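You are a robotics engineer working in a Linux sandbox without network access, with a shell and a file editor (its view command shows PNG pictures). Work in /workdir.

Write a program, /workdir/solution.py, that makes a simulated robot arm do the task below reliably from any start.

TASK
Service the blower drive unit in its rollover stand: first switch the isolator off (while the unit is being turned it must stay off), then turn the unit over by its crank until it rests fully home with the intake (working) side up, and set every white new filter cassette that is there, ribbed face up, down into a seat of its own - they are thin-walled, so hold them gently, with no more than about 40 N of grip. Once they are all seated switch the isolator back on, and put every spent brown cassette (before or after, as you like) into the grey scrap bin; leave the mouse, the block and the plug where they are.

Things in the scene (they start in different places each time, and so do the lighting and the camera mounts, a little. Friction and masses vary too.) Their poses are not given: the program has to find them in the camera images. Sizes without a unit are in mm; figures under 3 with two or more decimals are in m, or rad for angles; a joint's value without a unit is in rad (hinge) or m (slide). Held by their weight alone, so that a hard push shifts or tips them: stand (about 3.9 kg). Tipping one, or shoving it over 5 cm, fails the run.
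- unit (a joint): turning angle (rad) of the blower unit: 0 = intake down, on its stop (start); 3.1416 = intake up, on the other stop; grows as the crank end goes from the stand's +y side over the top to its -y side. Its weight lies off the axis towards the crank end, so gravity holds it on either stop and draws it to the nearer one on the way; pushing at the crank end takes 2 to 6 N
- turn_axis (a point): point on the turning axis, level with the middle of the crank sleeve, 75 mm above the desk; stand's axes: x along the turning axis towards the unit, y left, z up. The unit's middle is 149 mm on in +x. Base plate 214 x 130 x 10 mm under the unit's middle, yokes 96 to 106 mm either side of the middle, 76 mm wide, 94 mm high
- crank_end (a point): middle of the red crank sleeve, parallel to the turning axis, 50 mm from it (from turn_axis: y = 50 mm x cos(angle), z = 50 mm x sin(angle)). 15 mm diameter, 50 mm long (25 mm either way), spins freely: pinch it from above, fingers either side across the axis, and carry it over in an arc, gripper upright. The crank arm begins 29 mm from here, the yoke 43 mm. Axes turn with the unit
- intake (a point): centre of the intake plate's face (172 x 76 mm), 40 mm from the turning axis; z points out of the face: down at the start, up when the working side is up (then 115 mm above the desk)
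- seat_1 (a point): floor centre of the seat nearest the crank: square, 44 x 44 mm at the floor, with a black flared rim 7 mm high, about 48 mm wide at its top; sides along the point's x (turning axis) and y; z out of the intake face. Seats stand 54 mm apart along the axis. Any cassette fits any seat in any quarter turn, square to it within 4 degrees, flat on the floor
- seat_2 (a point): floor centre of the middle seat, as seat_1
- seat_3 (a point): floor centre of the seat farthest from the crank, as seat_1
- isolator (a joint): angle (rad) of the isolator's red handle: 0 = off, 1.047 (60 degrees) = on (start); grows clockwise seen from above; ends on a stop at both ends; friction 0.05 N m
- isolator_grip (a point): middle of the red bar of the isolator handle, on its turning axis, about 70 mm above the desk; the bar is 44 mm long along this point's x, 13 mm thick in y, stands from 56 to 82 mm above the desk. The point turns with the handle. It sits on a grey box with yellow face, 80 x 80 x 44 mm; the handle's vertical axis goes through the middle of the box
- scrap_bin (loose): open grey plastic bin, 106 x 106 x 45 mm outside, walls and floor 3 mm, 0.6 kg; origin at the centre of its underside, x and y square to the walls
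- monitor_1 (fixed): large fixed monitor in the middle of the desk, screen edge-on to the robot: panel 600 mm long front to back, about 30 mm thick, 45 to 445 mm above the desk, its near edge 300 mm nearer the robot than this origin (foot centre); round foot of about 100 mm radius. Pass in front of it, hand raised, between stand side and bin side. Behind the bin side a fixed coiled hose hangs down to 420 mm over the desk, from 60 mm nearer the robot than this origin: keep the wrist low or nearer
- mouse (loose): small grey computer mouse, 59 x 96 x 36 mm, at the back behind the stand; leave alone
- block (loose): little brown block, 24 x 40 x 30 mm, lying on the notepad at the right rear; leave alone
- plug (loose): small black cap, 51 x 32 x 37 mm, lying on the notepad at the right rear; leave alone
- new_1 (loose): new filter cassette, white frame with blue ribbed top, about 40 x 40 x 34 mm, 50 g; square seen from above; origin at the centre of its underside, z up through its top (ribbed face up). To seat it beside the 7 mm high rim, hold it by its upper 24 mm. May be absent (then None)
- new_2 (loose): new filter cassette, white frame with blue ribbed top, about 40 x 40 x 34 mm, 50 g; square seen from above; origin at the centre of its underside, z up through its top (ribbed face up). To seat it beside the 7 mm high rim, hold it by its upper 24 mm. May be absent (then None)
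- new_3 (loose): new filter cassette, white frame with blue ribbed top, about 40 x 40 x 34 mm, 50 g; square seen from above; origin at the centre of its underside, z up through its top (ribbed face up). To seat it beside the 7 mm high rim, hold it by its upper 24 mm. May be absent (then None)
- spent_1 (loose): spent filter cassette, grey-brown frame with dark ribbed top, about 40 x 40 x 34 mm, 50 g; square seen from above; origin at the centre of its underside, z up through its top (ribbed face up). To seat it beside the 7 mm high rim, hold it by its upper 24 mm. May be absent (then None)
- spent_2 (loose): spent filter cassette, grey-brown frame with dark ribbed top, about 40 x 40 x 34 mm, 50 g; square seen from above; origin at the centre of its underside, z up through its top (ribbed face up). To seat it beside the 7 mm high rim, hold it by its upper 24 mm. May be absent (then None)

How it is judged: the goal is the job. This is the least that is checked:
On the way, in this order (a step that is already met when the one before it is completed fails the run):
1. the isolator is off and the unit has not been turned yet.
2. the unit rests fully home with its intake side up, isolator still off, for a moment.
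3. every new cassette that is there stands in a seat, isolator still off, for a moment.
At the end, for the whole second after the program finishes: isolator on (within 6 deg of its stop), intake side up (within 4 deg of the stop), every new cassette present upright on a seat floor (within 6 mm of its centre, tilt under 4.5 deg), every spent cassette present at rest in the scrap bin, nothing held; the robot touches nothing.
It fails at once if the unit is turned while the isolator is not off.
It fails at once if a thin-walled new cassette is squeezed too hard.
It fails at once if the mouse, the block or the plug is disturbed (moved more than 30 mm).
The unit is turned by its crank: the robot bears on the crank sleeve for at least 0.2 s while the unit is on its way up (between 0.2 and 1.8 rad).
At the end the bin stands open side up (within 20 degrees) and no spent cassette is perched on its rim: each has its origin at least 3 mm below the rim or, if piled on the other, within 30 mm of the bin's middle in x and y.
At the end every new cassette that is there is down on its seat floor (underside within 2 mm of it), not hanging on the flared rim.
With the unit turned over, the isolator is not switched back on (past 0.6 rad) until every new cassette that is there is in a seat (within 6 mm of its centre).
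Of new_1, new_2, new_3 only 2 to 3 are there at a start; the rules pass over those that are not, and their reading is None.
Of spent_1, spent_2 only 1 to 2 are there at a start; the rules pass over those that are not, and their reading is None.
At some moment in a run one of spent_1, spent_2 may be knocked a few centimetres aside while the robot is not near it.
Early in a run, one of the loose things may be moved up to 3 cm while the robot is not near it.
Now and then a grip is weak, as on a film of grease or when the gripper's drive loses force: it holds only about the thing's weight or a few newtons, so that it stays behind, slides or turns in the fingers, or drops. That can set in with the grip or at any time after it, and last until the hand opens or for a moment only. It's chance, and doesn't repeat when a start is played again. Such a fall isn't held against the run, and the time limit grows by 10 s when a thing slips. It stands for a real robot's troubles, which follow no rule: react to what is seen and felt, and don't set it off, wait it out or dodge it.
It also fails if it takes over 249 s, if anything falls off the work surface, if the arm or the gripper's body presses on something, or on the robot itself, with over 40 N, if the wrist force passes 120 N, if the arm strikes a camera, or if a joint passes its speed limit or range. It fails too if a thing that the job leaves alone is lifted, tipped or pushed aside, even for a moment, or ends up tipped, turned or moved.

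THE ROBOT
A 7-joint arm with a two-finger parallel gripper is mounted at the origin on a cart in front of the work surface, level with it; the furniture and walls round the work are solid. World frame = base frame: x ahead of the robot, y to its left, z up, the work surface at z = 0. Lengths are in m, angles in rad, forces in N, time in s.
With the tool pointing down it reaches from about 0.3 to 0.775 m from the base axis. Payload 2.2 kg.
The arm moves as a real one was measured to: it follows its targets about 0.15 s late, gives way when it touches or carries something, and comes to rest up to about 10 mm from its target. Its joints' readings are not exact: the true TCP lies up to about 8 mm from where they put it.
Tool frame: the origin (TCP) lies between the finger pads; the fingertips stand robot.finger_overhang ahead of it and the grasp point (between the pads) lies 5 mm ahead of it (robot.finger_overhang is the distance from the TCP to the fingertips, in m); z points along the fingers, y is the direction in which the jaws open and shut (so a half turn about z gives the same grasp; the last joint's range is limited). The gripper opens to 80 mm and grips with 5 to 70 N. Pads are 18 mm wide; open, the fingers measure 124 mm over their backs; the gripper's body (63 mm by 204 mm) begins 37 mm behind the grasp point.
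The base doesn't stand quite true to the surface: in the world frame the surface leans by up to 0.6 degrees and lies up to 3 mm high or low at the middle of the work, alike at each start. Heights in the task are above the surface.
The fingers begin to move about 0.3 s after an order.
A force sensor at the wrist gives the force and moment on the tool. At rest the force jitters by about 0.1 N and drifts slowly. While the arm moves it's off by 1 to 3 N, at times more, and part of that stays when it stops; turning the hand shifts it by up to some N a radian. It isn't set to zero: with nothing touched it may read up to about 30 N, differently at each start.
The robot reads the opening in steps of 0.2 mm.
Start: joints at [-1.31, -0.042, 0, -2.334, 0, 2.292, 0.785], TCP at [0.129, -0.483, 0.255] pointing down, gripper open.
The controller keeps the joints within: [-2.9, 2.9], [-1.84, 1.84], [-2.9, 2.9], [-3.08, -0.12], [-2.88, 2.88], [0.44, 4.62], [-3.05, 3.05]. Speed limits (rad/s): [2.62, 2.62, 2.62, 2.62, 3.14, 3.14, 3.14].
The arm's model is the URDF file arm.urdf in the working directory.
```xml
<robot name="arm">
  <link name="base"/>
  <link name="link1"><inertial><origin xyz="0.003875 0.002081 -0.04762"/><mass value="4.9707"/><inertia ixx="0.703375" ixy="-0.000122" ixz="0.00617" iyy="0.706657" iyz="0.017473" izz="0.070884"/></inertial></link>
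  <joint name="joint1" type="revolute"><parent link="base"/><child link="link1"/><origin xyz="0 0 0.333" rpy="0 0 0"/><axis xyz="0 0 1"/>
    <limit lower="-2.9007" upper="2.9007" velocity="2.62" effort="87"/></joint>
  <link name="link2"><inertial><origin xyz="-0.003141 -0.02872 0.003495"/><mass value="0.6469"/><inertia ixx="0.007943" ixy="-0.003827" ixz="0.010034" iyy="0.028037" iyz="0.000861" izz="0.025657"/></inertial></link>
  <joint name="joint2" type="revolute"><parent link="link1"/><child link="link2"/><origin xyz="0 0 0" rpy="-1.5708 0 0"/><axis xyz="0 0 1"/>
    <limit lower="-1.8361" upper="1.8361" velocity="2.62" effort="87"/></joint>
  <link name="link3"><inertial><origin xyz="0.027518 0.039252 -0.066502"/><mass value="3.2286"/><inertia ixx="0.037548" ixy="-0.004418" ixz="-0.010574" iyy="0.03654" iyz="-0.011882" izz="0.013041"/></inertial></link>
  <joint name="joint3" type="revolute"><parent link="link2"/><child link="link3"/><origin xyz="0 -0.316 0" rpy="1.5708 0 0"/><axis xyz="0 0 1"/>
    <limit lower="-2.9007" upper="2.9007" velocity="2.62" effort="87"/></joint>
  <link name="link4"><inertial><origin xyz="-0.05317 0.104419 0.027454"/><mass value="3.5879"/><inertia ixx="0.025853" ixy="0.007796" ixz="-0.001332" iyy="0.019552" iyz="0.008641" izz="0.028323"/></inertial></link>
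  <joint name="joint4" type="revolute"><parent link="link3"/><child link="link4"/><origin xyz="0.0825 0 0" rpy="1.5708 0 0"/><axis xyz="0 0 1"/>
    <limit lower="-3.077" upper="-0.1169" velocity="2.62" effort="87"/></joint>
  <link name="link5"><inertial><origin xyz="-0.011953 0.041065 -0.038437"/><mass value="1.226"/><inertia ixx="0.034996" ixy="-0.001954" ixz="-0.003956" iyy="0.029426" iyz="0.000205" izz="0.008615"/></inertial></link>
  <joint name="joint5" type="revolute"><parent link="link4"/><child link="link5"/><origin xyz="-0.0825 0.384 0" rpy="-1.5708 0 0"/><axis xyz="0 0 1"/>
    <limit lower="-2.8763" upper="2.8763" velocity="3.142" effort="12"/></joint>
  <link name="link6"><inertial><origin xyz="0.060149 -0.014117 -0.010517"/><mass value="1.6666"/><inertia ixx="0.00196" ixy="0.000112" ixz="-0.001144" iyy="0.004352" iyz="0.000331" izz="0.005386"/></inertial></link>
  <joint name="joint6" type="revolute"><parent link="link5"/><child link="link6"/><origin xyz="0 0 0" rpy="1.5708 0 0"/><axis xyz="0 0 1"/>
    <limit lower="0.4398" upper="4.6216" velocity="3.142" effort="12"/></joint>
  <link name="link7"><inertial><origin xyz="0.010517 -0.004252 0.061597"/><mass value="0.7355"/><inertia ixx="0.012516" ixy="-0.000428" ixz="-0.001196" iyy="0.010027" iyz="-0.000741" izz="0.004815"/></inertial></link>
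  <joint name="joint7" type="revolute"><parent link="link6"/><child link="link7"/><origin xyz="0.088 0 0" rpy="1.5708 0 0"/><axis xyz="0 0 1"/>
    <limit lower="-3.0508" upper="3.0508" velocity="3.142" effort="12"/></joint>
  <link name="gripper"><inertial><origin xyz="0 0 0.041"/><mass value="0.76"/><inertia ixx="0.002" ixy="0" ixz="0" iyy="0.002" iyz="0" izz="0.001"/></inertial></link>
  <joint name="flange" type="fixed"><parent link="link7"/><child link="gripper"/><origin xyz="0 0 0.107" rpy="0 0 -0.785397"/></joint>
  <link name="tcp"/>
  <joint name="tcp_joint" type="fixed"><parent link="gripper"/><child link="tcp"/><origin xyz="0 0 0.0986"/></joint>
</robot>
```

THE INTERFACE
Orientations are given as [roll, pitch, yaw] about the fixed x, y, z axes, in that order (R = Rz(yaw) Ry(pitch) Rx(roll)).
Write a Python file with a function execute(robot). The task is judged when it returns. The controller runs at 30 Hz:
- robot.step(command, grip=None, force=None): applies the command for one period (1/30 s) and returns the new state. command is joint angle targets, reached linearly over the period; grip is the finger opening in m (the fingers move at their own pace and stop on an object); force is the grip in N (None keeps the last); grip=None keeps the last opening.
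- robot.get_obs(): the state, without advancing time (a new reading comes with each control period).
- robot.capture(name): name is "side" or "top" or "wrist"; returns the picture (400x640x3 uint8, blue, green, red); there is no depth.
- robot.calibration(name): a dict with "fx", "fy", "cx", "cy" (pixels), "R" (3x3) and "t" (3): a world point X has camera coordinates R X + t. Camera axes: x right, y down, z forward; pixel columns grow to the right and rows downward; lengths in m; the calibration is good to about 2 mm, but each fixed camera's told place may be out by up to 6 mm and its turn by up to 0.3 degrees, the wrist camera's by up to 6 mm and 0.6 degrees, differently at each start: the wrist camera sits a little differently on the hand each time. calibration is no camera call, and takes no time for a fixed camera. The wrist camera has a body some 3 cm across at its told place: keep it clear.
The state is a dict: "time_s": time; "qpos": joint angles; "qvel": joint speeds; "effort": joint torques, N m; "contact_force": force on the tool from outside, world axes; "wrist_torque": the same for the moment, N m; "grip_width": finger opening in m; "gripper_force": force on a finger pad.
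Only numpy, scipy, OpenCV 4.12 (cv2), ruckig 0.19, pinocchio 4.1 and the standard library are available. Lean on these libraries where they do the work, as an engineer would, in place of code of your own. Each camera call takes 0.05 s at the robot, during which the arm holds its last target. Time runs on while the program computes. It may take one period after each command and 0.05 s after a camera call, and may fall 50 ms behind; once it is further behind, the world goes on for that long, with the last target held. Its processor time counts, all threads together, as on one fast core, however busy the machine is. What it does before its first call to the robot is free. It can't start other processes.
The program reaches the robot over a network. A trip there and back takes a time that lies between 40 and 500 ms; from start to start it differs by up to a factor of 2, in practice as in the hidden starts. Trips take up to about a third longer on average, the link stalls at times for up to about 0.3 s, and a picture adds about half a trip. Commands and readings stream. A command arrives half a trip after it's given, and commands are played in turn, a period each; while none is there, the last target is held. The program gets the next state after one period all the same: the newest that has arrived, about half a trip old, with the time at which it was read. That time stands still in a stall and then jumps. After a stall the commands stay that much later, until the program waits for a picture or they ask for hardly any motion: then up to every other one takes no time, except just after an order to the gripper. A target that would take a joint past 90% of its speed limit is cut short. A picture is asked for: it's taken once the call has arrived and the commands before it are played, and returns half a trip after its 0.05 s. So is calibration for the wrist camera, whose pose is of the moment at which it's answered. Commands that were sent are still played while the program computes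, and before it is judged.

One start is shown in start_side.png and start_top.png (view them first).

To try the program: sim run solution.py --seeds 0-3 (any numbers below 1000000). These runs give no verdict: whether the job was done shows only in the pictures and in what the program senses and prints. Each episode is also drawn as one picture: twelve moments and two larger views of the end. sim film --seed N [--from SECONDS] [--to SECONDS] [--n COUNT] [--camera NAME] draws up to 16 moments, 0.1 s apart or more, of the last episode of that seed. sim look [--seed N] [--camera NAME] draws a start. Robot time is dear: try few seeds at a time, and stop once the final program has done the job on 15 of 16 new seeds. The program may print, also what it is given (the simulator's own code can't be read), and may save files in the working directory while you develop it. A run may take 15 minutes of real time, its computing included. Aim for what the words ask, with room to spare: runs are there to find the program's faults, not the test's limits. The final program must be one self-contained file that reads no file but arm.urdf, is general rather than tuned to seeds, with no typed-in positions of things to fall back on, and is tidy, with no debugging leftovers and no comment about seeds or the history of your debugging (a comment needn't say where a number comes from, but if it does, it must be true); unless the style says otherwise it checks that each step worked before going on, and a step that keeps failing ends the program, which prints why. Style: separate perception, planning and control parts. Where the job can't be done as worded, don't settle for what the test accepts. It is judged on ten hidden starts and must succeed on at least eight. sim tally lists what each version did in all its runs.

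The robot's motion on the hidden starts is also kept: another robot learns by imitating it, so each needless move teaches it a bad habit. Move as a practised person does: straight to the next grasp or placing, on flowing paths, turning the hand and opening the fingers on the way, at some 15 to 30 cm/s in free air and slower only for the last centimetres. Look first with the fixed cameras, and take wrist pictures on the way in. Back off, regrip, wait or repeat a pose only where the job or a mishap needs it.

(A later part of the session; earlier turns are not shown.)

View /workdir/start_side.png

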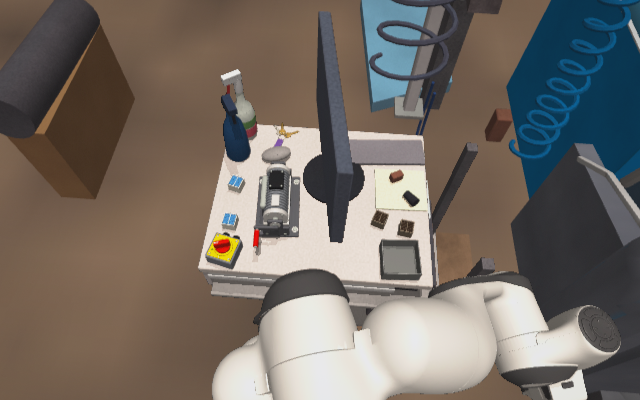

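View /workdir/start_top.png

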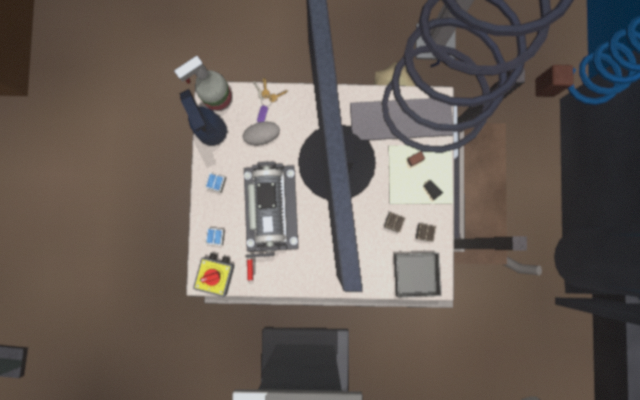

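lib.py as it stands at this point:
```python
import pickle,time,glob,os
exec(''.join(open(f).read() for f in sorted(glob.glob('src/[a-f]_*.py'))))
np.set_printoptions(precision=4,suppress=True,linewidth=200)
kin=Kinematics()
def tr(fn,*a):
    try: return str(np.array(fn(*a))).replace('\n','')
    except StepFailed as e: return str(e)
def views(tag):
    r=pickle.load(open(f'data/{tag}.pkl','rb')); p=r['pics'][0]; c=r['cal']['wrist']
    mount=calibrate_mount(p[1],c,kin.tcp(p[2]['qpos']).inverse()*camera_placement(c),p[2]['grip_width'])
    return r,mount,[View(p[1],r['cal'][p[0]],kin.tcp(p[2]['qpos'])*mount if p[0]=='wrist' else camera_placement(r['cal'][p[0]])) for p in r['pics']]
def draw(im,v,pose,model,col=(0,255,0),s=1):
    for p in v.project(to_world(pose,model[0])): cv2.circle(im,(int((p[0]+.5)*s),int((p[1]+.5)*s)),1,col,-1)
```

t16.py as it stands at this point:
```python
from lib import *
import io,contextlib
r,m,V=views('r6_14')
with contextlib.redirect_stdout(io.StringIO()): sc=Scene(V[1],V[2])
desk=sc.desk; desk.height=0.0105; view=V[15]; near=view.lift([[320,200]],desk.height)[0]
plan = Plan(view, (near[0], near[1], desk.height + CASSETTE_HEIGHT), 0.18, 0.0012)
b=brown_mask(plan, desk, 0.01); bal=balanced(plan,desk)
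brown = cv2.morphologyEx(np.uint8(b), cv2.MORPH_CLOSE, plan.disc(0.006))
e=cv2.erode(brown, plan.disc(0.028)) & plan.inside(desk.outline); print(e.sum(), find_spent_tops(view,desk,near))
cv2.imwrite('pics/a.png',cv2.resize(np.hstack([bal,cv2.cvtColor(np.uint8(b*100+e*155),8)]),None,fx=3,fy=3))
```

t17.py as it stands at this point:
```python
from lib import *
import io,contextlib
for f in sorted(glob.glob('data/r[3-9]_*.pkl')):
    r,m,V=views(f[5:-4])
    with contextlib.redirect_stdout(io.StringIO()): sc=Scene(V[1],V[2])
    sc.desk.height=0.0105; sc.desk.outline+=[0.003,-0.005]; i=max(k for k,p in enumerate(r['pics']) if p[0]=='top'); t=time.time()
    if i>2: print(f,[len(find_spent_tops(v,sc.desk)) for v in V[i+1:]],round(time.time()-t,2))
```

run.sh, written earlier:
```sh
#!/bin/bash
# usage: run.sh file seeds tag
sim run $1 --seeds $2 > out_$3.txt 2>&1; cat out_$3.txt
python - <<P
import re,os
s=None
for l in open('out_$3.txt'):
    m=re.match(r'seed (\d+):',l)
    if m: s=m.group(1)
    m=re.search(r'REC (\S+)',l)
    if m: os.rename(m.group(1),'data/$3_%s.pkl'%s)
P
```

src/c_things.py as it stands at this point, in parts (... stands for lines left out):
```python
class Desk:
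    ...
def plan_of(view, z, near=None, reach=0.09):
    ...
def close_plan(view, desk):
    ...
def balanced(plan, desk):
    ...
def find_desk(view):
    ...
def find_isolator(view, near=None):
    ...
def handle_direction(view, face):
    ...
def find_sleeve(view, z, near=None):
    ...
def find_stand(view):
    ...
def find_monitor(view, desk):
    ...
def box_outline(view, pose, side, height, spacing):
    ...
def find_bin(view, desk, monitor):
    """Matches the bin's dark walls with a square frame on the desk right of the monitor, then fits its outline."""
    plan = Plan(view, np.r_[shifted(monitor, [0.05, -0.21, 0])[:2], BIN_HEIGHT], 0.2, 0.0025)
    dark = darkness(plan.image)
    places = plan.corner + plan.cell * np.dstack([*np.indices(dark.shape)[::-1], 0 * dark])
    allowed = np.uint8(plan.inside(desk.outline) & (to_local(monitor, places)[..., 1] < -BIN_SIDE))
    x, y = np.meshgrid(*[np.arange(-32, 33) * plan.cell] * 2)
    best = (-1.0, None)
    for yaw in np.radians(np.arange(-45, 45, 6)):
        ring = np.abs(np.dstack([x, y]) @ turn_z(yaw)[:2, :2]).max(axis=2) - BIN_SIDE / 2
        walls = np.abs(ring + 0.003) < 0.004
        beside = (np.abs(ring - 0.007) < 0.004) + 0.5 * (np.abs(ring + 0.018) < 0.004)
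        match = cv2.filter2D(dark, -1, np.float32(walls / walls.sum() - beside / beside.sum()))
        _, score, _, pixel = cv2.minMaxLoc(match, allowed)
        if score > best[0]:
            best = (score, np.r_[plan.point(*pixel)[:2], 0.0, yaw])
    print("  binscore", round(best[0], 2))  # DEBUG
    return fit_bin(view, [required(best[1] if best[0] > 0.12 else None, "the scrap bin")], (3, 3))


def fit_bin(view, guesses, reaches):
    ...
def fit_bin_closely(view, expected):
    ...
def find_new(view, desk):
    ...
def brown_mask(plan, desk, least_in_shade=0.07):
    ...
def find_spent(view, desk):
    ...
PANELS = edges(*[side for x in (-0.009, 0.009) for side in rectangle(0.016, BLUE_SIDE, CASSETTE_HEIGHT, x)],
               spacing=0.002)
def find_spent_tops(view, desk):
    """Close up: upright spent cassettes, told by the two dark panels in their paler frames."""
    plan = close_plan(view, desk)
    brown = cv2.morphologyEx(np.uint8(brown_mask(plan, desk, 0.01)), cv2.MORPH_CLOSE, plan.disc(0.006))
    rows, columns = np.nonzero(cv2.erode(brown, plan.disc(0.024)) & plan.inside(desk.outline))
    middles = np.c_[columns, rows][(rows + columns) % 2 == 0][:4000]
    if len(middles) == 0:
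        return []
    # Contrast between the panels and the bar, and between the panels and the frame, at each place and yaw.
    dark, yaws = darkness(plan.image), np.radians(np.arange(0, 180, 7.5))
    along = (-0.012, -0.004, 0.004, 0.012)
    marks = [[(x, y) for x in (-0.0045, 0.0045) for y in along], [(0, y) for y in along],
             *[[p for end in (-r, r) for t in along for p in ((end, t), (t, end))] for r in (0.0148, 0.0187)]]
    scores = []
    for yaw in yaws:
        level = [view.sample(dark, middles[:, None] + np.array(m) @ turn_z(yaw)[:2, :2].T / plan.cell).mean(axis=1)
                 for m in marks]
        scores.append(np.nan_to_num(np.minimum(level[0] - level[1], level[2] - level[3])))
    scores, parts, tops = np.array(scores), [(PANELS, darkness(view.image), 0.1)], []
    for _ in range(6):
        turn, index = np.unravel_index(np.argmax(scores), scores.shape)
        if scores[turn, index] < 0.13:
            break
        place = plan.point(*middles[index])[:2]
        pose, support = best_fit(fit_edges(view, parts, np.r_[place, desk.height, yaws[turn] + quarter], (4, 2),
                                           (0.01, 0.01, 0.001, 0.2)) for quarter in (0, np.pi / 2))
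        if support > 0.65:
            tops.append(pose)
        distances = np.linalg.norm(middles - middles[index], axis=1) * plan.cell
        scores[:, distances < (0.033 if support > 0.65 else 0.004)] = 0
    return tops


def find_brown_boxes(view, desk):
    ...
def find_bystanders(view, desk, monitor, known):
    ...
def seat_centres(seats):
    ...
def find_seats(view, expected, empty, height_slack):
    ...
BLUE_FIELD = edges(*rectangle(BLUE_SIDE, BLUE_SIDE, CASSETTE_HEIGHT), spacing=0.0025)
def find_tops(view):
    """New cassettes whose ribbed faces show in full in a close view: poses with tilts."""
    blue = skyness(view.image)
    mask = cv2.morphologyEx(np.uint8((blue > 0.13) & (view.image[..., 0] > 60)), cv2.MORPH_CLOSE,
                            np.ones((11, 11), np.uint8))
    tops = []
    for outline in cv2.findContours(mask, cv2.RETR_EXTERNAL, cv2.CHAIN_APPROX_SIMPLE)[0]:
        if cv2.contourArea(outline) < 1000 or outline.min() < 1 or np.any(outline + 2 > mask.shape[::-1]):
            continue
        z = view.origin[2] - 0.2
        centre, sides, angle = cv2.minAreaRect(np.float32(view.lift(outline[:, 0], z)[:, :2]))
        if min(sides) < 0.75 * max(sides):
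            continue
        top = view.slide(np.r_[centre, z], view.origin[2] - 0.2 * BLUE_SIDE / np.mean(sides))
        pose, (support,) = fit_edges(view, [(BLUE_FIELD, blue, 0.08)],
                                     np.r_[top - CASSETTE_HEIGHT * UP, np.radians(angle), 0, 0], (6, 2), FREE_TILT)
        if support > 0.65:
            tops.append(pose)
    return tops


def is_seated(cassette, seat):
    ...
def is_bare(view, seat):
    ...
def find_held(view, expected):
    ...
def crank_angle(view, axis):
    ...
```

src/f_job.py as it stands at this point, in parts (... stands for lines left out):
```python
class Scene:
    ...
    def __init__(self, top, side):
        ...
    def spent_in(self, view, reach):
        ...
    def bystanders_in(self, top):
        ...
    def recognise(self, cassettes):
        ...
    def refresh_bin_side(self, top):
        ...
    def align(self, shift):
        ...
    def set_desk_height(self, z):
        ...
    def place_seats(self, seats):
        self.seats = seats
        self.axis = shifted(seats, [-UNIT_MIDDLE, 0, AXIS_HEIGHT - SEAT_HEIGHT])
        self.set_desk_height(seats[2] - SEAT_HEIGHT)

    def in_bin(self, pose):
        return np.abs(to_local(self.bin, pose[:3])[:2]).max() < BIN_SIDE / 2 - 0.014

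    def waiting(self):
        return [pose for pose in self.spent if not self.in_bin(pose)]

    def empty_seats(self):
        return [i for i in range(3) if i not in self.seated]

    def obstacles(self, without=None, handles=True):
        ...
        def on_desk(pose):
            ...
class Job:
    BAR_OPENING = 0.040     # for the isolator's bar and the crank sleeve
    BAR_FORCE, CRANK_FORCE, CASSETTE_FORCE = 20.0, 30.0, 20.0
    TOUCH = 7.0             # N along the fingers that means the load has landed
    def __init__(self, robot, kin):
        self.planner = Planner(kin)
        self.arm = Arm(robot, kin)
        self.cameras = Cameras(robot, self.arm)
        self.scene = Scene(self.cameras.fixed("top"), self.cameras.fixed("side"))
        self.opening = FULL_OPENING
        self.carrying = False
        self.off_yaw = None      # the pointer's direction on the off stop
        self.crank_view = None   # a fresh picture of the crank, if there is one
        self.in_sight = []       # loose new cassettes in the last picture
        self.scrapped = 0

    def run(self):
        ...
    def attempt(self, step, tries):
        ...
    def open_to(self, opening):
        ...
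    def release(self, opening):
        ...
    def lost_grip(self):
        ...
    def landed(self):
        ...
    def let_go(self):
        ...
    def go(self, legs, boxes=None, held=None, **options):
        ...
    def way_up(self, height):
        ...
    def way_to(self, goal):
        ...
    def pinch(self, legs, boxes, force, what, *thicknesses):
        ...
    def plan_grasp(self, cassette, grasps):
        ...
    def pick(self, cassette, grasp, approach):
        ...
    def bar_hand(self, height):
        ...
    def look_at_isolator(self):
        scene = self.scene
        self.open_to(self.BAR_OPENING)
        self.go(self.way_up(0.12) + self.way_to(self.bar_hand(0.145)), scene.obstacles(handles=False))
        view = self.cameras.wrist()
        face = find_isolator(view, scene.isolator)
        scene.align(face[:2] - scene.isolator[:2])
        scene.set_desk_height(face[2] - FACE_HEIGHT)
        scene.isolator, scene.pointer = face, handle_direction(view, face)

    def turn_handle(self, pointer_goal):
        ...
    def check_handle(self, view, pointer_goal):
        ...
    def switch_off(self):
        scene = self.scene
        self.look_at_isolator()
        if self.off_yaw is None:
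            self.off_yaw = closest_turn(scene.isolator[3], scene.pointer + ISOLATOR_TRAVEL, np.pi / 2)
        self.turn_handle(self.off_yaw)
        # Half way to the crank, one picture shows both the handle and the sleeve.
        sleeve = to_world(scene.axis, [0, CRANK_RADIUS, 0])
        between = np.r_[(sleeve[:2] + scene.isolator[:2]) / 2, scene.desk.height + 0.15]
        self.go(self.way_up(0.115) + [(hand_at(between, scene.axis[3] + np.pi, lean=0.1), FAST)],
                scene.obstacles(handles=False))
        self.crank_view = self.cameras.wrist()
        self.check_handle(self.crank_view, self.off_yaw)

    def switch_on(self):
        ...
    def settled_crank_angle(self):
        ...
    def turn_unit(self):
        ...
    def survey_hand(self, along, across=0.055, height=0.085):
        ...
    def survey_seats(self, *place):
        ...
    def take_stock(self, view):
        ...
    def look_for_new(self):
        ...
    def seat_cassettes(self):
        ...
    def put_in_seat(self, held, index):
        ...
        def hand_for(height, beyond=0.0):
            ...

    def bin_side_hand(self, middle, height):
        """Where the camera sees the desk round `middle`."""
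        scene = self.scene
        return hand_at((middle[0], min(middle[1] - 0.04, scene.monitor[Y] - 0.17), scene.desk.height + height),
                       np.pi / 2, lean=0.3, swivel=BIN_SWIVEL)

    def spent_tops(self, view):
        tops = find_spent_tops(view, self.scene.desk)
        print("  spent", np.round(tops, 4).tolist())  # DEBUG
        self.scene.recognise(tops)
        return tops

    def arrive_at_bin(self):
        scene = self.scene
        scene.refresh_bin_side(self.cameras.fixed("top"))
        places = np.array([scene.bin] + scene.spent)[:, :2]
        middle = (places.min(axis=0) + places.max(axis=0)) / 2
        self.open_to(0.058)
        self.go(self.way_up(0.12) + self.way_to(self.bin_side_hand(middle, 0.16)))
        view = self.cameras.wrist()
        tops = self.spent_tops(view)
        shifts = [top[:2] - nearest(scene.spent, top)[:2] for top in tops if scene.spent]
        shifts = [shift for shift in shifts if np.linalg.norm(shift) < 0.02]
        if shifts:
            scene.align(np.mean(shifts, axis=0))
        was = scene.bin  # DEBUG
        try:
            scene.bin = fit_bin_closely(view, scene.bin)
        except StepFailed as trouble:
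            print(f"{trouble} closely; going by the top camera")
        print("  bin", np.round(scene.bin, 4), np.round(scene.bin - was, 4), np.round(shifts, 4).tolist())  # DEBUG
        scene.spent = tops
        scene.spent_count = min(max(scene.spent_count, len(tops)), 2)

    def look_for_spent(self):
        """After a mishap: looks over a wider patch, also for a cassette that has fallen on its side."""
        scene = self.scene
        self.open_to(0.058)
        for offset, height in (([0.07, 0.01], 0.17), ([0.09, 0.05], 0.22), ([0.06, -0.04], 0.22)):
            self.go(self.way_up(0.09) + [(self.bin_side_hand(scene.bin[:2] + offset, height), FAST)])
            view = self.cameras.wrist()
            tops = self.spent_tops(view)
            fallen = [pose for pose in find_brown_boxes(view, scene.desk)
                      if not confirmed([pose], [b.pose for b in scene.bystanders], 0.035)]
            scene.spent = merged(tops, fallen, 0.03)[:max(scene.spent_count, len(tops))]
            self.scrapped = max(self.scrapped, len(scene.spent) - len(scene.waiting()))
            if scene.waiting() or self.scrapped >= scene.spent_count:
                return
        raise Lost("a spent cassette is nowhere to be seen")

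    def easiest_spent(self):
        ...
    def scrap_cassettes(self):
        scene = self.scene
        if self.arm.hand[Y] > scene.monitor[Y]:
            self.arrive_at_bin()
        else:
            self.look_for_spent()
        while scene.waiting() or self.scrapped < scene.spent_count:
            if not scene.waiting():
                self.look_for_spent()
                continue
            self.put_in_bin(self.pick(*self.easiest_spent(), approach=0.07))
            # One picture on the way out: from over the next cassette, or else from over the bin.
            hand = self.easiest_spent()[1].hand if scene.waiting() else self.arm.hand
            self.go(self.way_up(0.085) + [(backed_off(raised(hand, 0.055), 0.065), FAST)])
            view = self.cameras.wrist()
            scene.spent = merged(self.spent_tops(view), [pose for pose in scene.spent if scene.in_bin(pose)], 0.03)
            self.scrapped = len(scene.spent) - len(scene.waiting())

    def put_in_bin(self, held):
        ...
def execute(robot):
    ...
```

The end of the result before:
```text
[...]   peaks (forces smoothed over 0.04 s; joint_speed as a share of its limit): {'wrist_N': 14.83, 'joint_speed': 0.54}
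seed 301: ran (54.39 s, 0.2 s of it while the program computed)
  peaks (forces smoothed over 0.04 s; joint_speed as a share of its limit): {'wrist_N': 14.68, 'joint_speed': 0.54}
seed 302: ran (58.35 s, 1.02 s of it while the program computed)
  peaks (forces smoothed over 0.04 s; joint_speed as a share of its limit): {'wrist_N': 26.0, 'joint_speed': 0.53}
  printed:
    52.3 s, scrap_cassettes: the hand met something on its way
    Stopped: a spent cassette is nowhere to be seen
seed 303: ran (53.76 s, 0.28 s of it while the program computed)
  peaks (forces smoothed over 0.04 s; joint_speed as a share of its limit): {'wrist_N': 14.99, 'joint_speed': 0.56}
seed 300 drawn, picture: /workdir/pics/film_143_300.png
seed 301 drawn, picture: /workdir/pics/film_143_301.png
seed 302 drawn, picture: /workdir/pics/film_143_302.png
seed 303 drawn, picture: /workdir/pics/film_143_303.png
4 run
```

```bash
cd /workdir && sim film --seed 302 --from 45 --to 58 --n 16 --camera wrist; sim film --seed 302 --from 45 --to 58 --n 16 --camera top
```

View /workdir/pics/film_143_302.png

```text
picture: /workdir/pics/part_1_302.png
picture: /workdir/pics/part_2_302.png
```

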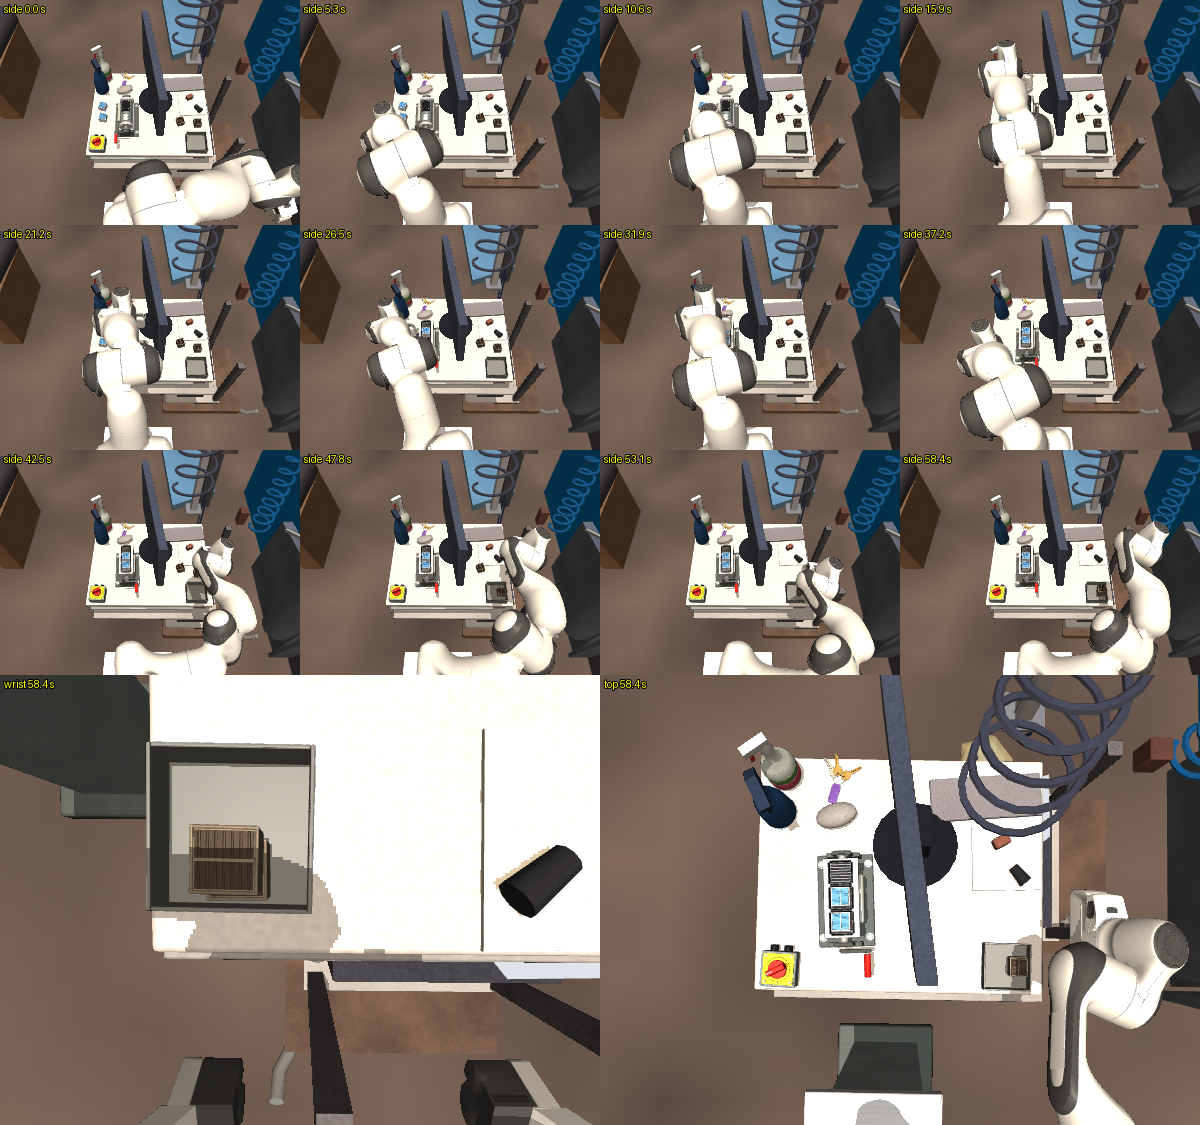

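```bash
cd /workdir && ./run.sh dev.py 302 r7 | tail -18; python an.py r7_302 "range(11,21)" 38 58
```

View /workdir/pics/a.png

```text
      spent [[0.5676, -0.3226, 0.0101, 1.6576]]
      bin [ 0.4503 -0.3048  0.0105 -0.0188] [-0.0005  0.0004 -0.     -0.0151] [[-0.0034, -0.0106]]
      grasp [ 0.568 -0.323  0.033  0.     0.3    1.658  1.1  ] [0.     0.     0.0225] 0.058 [0.0084131] 0.07
      place [0.45, -0.329, 0.041, 0.002, 0.297, 1.552, 1.1] [0.0065]
      spent [[0.5769, -0.2369, 0.0119, 0.3216], [0.4523, -0.331, 0.01, 1.5827]]
      grasp [ 0.577 -0.237  0.034  0.     0.3    1.892  1.1  ] [0.     0.     0.0225] 0.058 [0.00870968] 0.045
    48.4 s, scrap_cassettes: the hand met something on its way
      spent []
      grasp [ 0.594 -0.233  0.032  0.     0.15   1.849  1.1  ] [0.     0.     0.0218] 0.058 [0.00891871] 0.013
      place [0.45, -0.329, 0.039, 0.003, 0.144, 1.552, 1.1] [0.0065]
    55.1 s, scrap_cassettes: the cassette did not reach the bin's floor in the fingers
      spent []
      spent []
      spent []
    Stopped: a spent cassette is nowhere to be seen
    REC data/run267723279860.pkl
seed 302 drawn, picture: /workdir/pics/film_144_302.png
1 run
```

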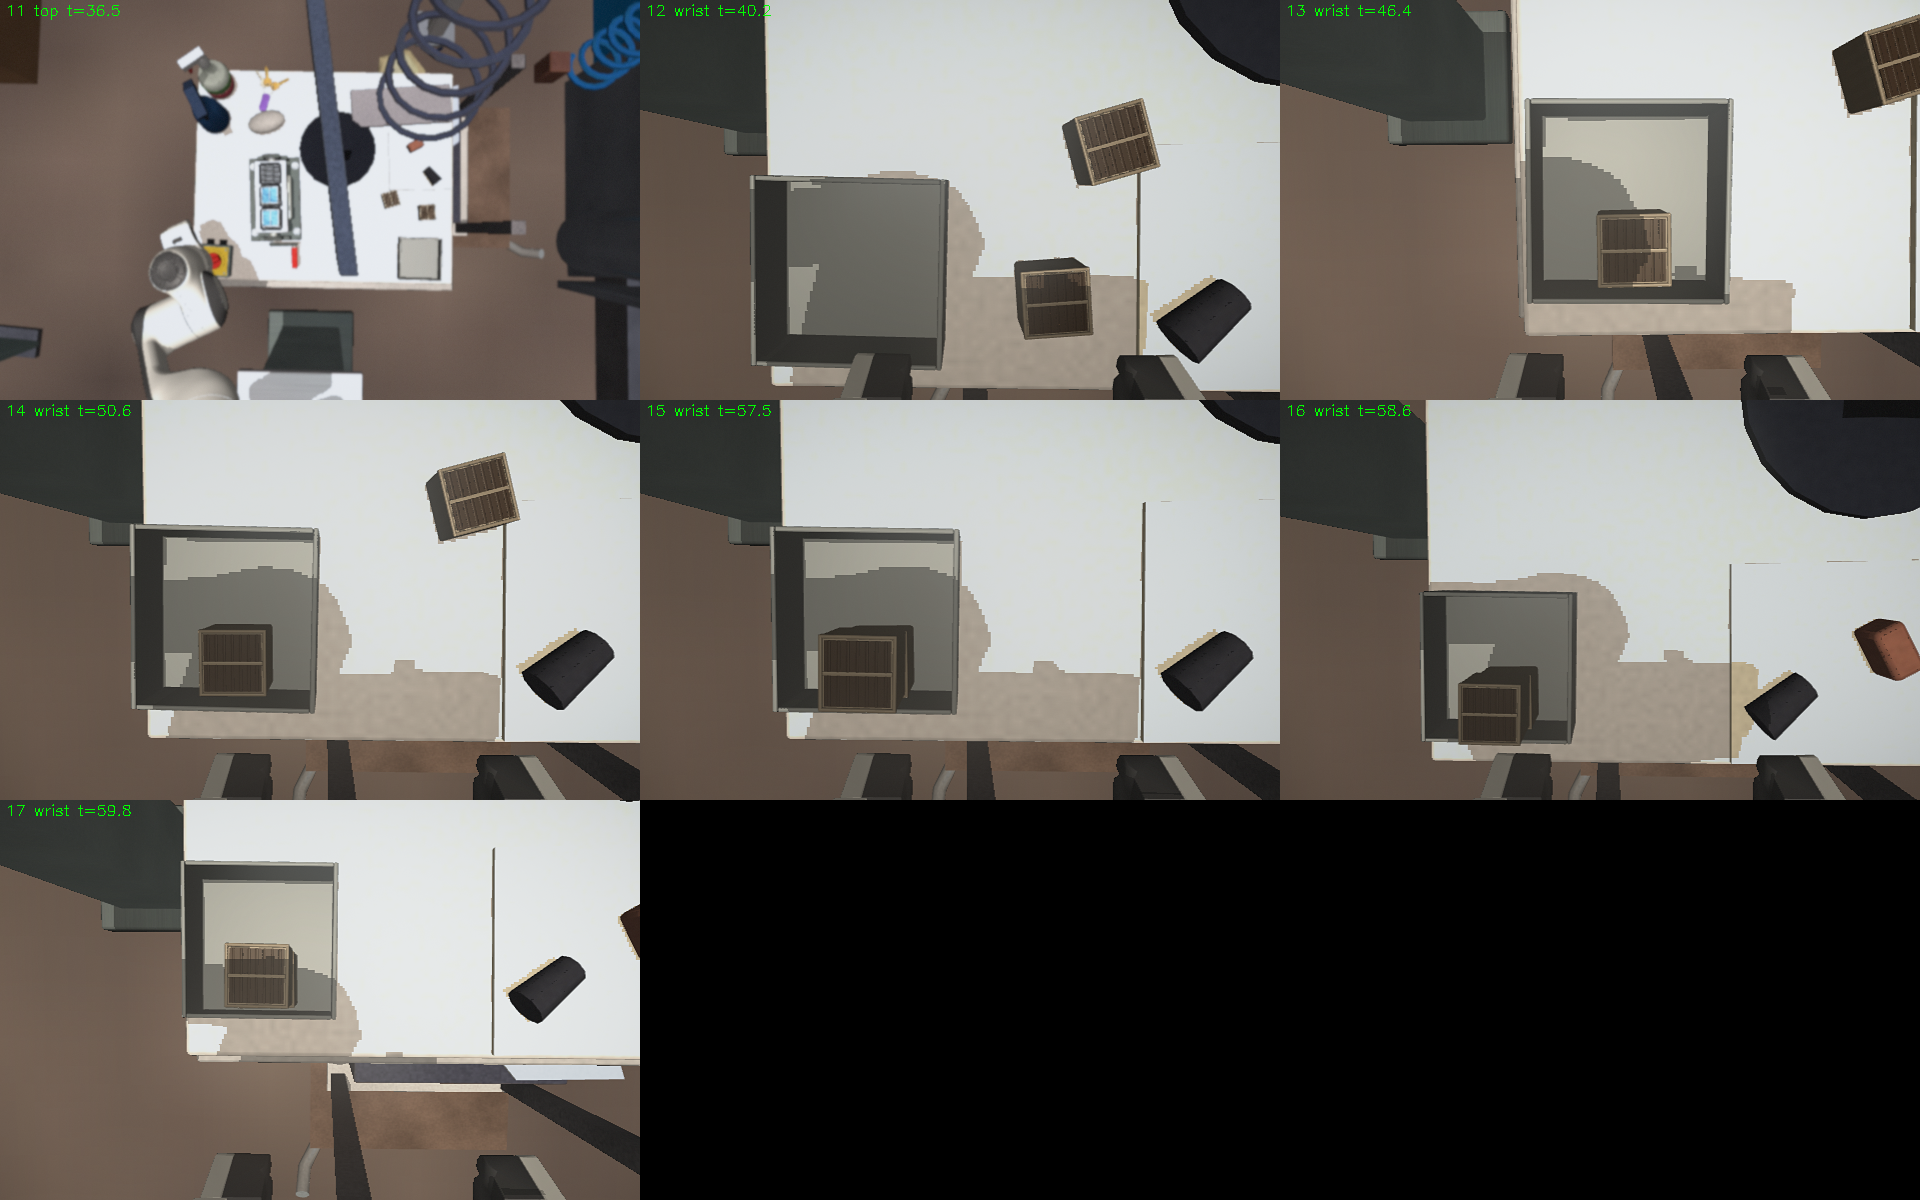

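```bash
cd /workdir && cat > t16.py <<'E'
from lib import *
import io,contextlib
r,m,V=views('r7_302')
with contextlib.redirect_stdout(io.StringIO()): sc=Scene(V[1],V[2])
desk=sc.desk; desk.height=0.0105; ims=[]
_b=best_fit
def best_fit(f):
    p,s=_b(f); print('   ',p,round(s,2)); return p,s
for view in V[12:15]:
    plan = close_plan(view,desk)
    b=brown_mask(plan, desk, 0.01); bal=balanced(plan,desk)
    brown = cv2.morphologyEx(np.uint8(b), cv2.MORPH_CLOSE, plan.disc(0.006))
    e=cv2.erode(brown, plan.disc(0.024)) & plan.inside(desk.outline); print(e.sum(), find_spent_tops(view,desk))
    ims.append(np.vstack([bal,cv2.cvtColor(np.uint8(b*100+e*155),8)]))
cv2.imwrite('pics/a.png',cv2.resize(np.hstack(ims),None,fx=2,fy=2))
E
python t16.py
```

View /workdir/pics/a.png

```text
14128 [array([ 0.5676, -0.3226,  0.0101,  1.6577])]
5021 [array([ 0.4523, -0.331 ,  0.01  ,  1.5826])]
11497 [array([ 0.4528, -0.3315,  0.0107,  1.581 ])]
```

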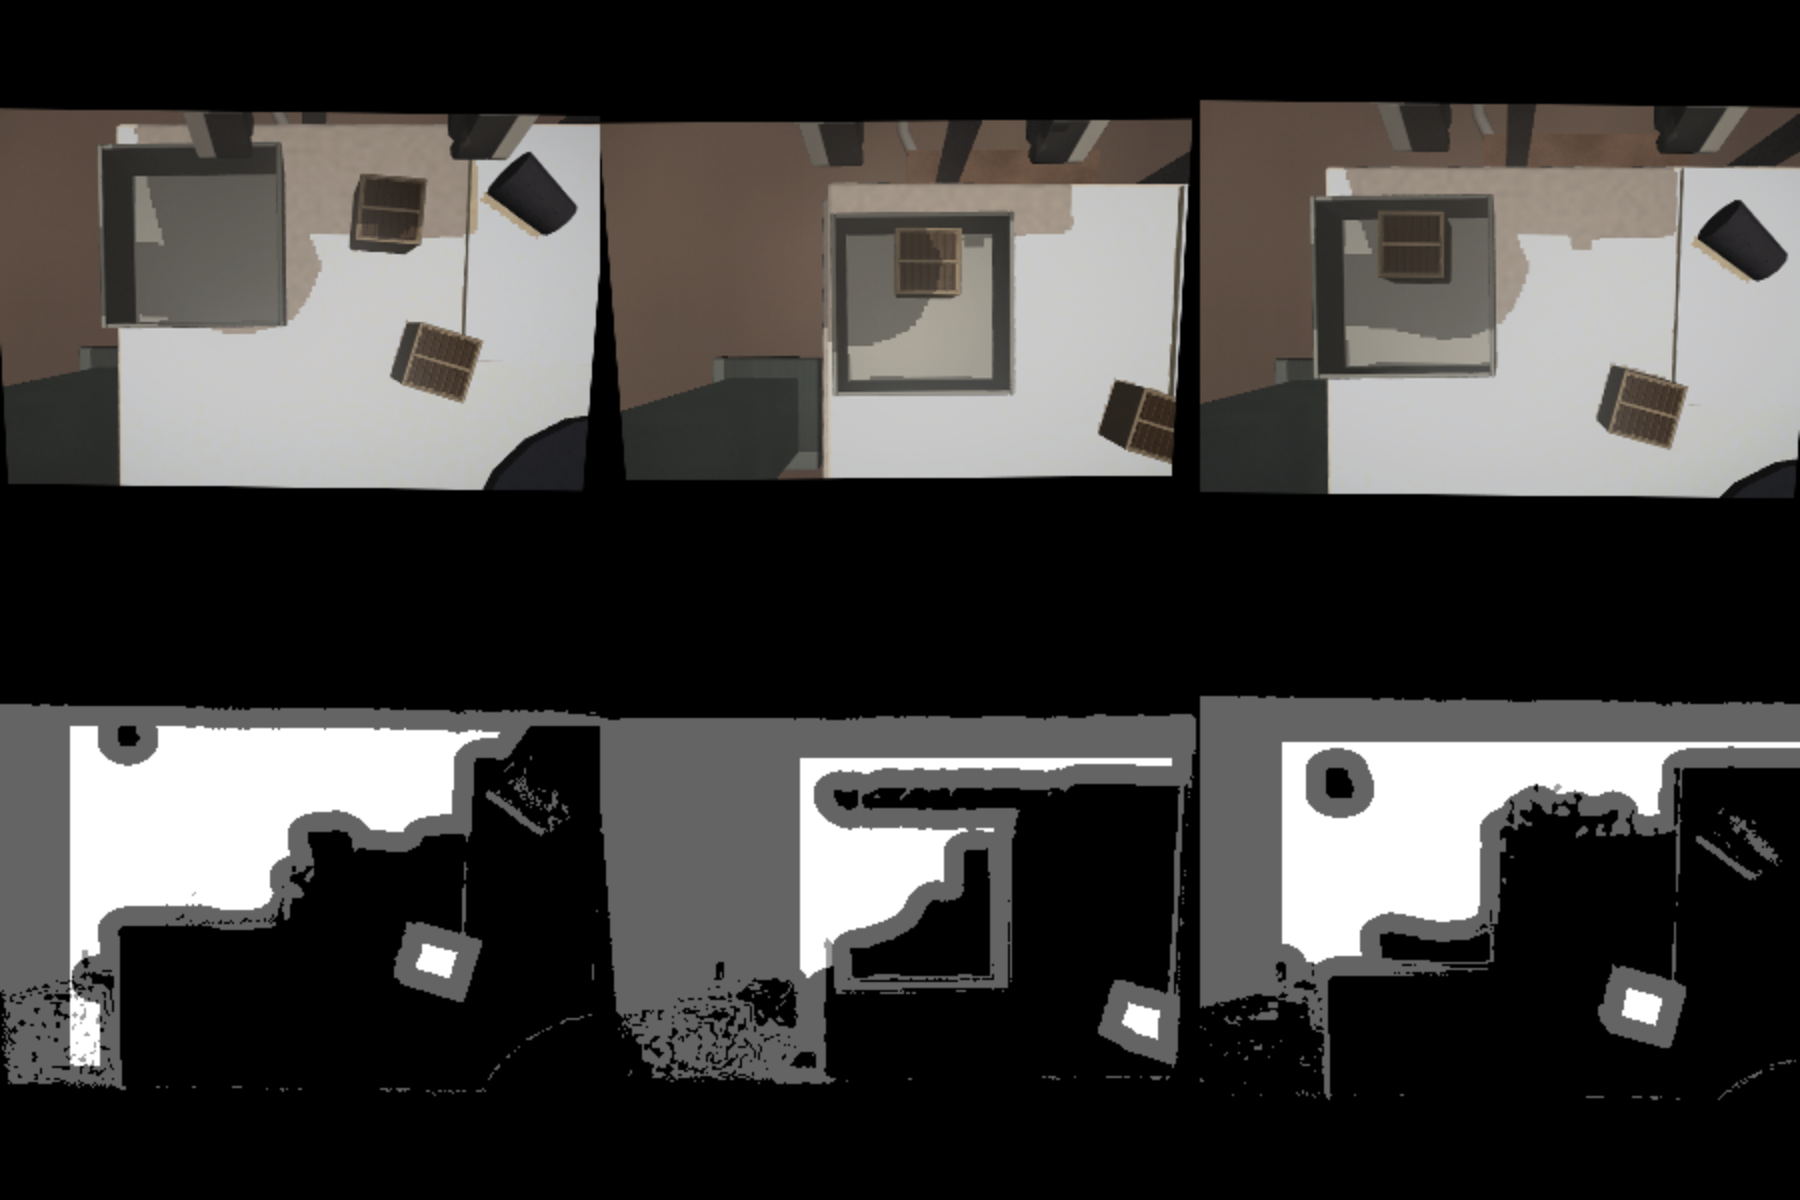

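```bash
cd /workdir && python - <<'E'
def sub(f,a,b):
    s=open(f).read(); assert s.count(a)==1,(f,a,s.count(a)); open(f,'w').write(s.replace(a,b))
f='src/c_things.py'
sub(f,'''    rows, columns = np.nonzero(cv2.erode(brown, plan.disc(0.024)) & plan.inside(desk.outline))
    middles = np.c_[columns, rows][(rows + columns) % 2 == 0][:4000]
''','''    dark = darkness(plan.image)
    pale_line = cv2.morphologyEx(dark, cv2.MORPH_BLACKHAT, plan.disc(0.006)) > 0.08
    middles = np.argwhere(cv2.erode(brown, plan.disc(0.022)) & pale_line & plan.inside(desk.outline))[:, ::-1]
''')
sub(f,'''    dark, yaws = darkness(plan.image), np.radians(np.arange(0, 180, 7.5))
''','''    yaws = np.radians(np.arange(0, 180, 7.5))
''')
sub(f,'(0.01, 0.01, 0.001, 0.2)) for quarter','(0.01, 0.01, 0.002, 0.2)) for quarter')
sub(f,'''        if support > 0.65:
            tops.append(pose)
        distances''','''        if support > 0.65 and view.shows(to_world(pose, PANELS[0])).all():
            tops.append(pose)
        distances''')
f='src/f_job.py'
sub(f,'''            scene.spent = merged(tops, fallen, 0.03)[:max(scene.spent_count, len(tops))]
            self.scrapped = max(self.scrapped, len(scene.spent) - len(scene.waiting()))
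            if scene.waiting() or self.scrapped >= scene.spent_count:
''','''            scene.note_spent(tops)
            scene.spent = merged(scene.spent, fallen, 0.03)[:scene.spent_count]
            if len(scene.spent) == scene.spent_count or scene.waiting():
''')
sub(f,'''        while scene.waiting() or self.scrapped < scene.spent_count:''','''        while scene.waiting() or len(scene.spent) < scene.spent_count:''')
sub(f,'''            view = self.cameras.wrist()
            scene.spent = merged(self.spent_tops(view), [pose for pose in scene.spent if scene.in_bin(pose)], 0.03)
            self.scrapped = len(scene.spent) - len(scene.waiting())
''','''            scene.note_spent(self.spent_tops(self.cameras.wrist()))
''')
sub(f,'''        scene.spent = tops
        scene.spent_count = min(max(scene.spent_count, len(tops)), 2)
''','''        scene.note_spent(tops)
''')
sub(f,'''        self.scrapped = 0
''','')
sub(f,'''        self.scene.recognise(tops)
''','')
sub(f,'''    def waiting(self):''','''    def note_spent(self, seen):
        """Takes a close look's word for the spent cassettes, but remembers those that were put in the bin."""
        self.recognise(seen)
        self.spent = merged(seen, [pose for pose in self.spent if self.in_bin(pose)], 0.03)[:2]
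        self.spent_count = max(self.spent_count, len(self.spent))

    def waiting(self):''')
sub(f,'''    def spent_tops(self, view):
        tops = find_spent_tops(view, self.scene.desk)
        print("  spent", np.round(tops, 4).tolist())  # DEBUG
        return tops

''','')
sub(f,'''        self.recognise(seen)
''','''        print("  spent", np.round(seen, 4).tolist())  # DEBUG
        self.recognise(seen)
''')
sub(f,'''        tops = self.spent_tops(view)
        shifts''','''        tops = find_spent_tops(view, scene.desk)
        shifts''')
sub(f,'''            tops = self.spent_tops(view)
            fallen =''','''            scene.note_spent(find_spent_tops(view, scene.desk))
            fallen =''')
sub(f,'''            scene.note_spent(tops)
            scene.spent = merged''','''            scene.spent = merged''')
sub(f,'self.spent_tops(self.cameras.wrist())','find_spent_tops(self.cameras.wrist(), scene.desk)')
E
python t16.py; python t17.py; sed -n '/# The spent cassettes/,/def put_in_bin/p' src/f_job.py
```

```text
14128 [array([ 0.5971, -0.2308,  0.0149,  1.8672]), array([ 0.5676, -0.3226,  0.01  ,  1.6579])]
5021 [array([ 0.5753, -0.2369,  0.0139,  0.314 ]), array([ 0.4523, -0.331 ,  0.0097,  1.5828])]
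11497 [array([ 0.5938, -0.2327,  0.0139,  1.842 ]), array([ 0.4528, -0.3315,  0.0108,  1.5817])]
data/r3_1.pkl [2, 2, 2, 2] 0.1
data/r3_3.pkl [2, 2, 2] 0.08
data/r3_5.pkl [1, 1] 0.12
data/r4_5.pkl [1, 1] 0.09
data/r4_6.pkl [2, 0, 1, 2, 0] 0.11
data/r4_7.pkl [2, 2, 2] 0.07
data/r4_8.pkl [1, 1] 0.08
data/r5_10.pkl [1, 1] 0.03
data/r5_12.pkl [2, 1, 2] 0.07
data/r5_9.pkl [1, 1] 0.04
data/r6_11.pkl [2, 1, 2] 0.07
data/r6_13.pkl [2, 2, 2] 0.08
data/r6_14.pkl [2, 2, 2, 2] 0.11
data/r6_15.pkl [2, 2, 2] 0.1
data/r6_177.pkl [2, 2, 2] 0.07
data/r7_302.pkl [2, 2, 2, 0, 0, 0] 0.36
    # The spent cassettes.

    def bin_side_hand(self, middle, height):
        """Where the camera sees the desk round `middle`."""
        scene = self.scene
        return hand_at((middle[0], min(middle[1] - 0.04, scene.monitor[Y] - 0.17), scene.desk.height + height),
                       np.pi / 2, lean=0.3, swivel=BIN_SWIVEL)

    def arrive_at_bin(self):
        scene = self.scene
        scene.refresh_bin_side(self.cameras.fixed("top"))
        places = np.array([scene.bin] + scene.spent)[:, :2]
        middle = (places.min(axis=0) + places.max(axis=0)) / 2
        self.open_to(0.058)
        self.go(self.way_up(0.12) + self.way_to(self.bin_side_hand(middle, 0.16)))
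        view = self.cameras.wrist()
        tops = find_spent_tops(view, scene.desk)
        shifts = [top[:2] - nearest(scene.spent, top)[:2] for top in tops if scene.spent]
        shifts = [shift for shift in shifts if np.linalg.norm(shift) < 0.02]
        if shifts:
            scene.align(np.mean(shifts, axis=0))
        was = scene.bin  # DEBUG
        try:
            scene.bin = fit_bin_closely(view, scene.bin)
        except StepFailed as trouble:
            print(f"{trouble} closely; going by the top camera")
        print("  bin", np.round(scene.bin, 4), np.round(scene.bin - was, 4), np.round(shifts, 4).tolist())  # DEBUG
        scene.note_spent(tops)

    def look_for_spent(self):
        """After a mishap: looks over a wider patch, also for a cassette that has fallen on its side."""
        scene = self.scene
        self.open_to(0.058)
        for offset, height in (([0.07, 0.01], 0.17), ([0.09, 0.05], 0.22), ([0.06, -0.04], 0.22)):
            self.go(self.way_up(0.09) + [(self.bin_side_hand(scene.bin[:2] + offset, height), FAST)])
            view = self.cameras.wrist()
            scene.note_spent(find_spent_tops(view, scene.desk))
            fallen = [pose for pose in find_brown_boxes(view, scene.desk)
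                      if not confirmed([pose], [b.pose for b in scene.bystanders], 0.035)]
            scene.spent = merged(scene.spent, fallen, 0.03)[:scene.spent_count]
            if len(scene.spent) == scene.spent_count or scene.waiting():
                return
        raise Lost("a spent cassette is nowhere to be seen")

    def easiest_spent(self):
        """The waiting cassette with the best grasp, and that grasp."""
        options = []
        for cassette in self.scene.waiting():
            with suppress(StepFailed):
                grasps = spent_cassette_grasps(cassette, self.arm.hand[YAW])
                options.append((cassette, self.plan_grasp(cassette, grasps)))
        if not options:
            raise StepFailed("there is no room to grasp a spent cassette")
        return min(options, key=lambda option: option[1].cost)

    def scrap_cassettes(self):
        scene = self.scene
        if self.arm.hand[Y] > scene.monitor[Y]:
            self.arrive_at_bin()
        else:
            self.look_for_spent()
        while scene.waiting() or len(scene.spent) < scene.spent_count:
            if not scene.waiting():
                self.look_for_spent()
                continue
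            self.put_in_bin(self.pick(*self.easiest_spent(), approach=0.07))
            # One picture on the way out: from over the next cassette, or else from over the bin.
            hand = self.easiest_spent()[1].hand if scene.waiting() else self.arm.hand
            self.go(self.way_up(0.085) + [(backed_off(raised(hand, 0.055), 0.065), FAST)])
            scene.note_spent(find_spent_tops(self.cameras.wrist(), scene.desk))

    def put_in_bin(self, held):
```

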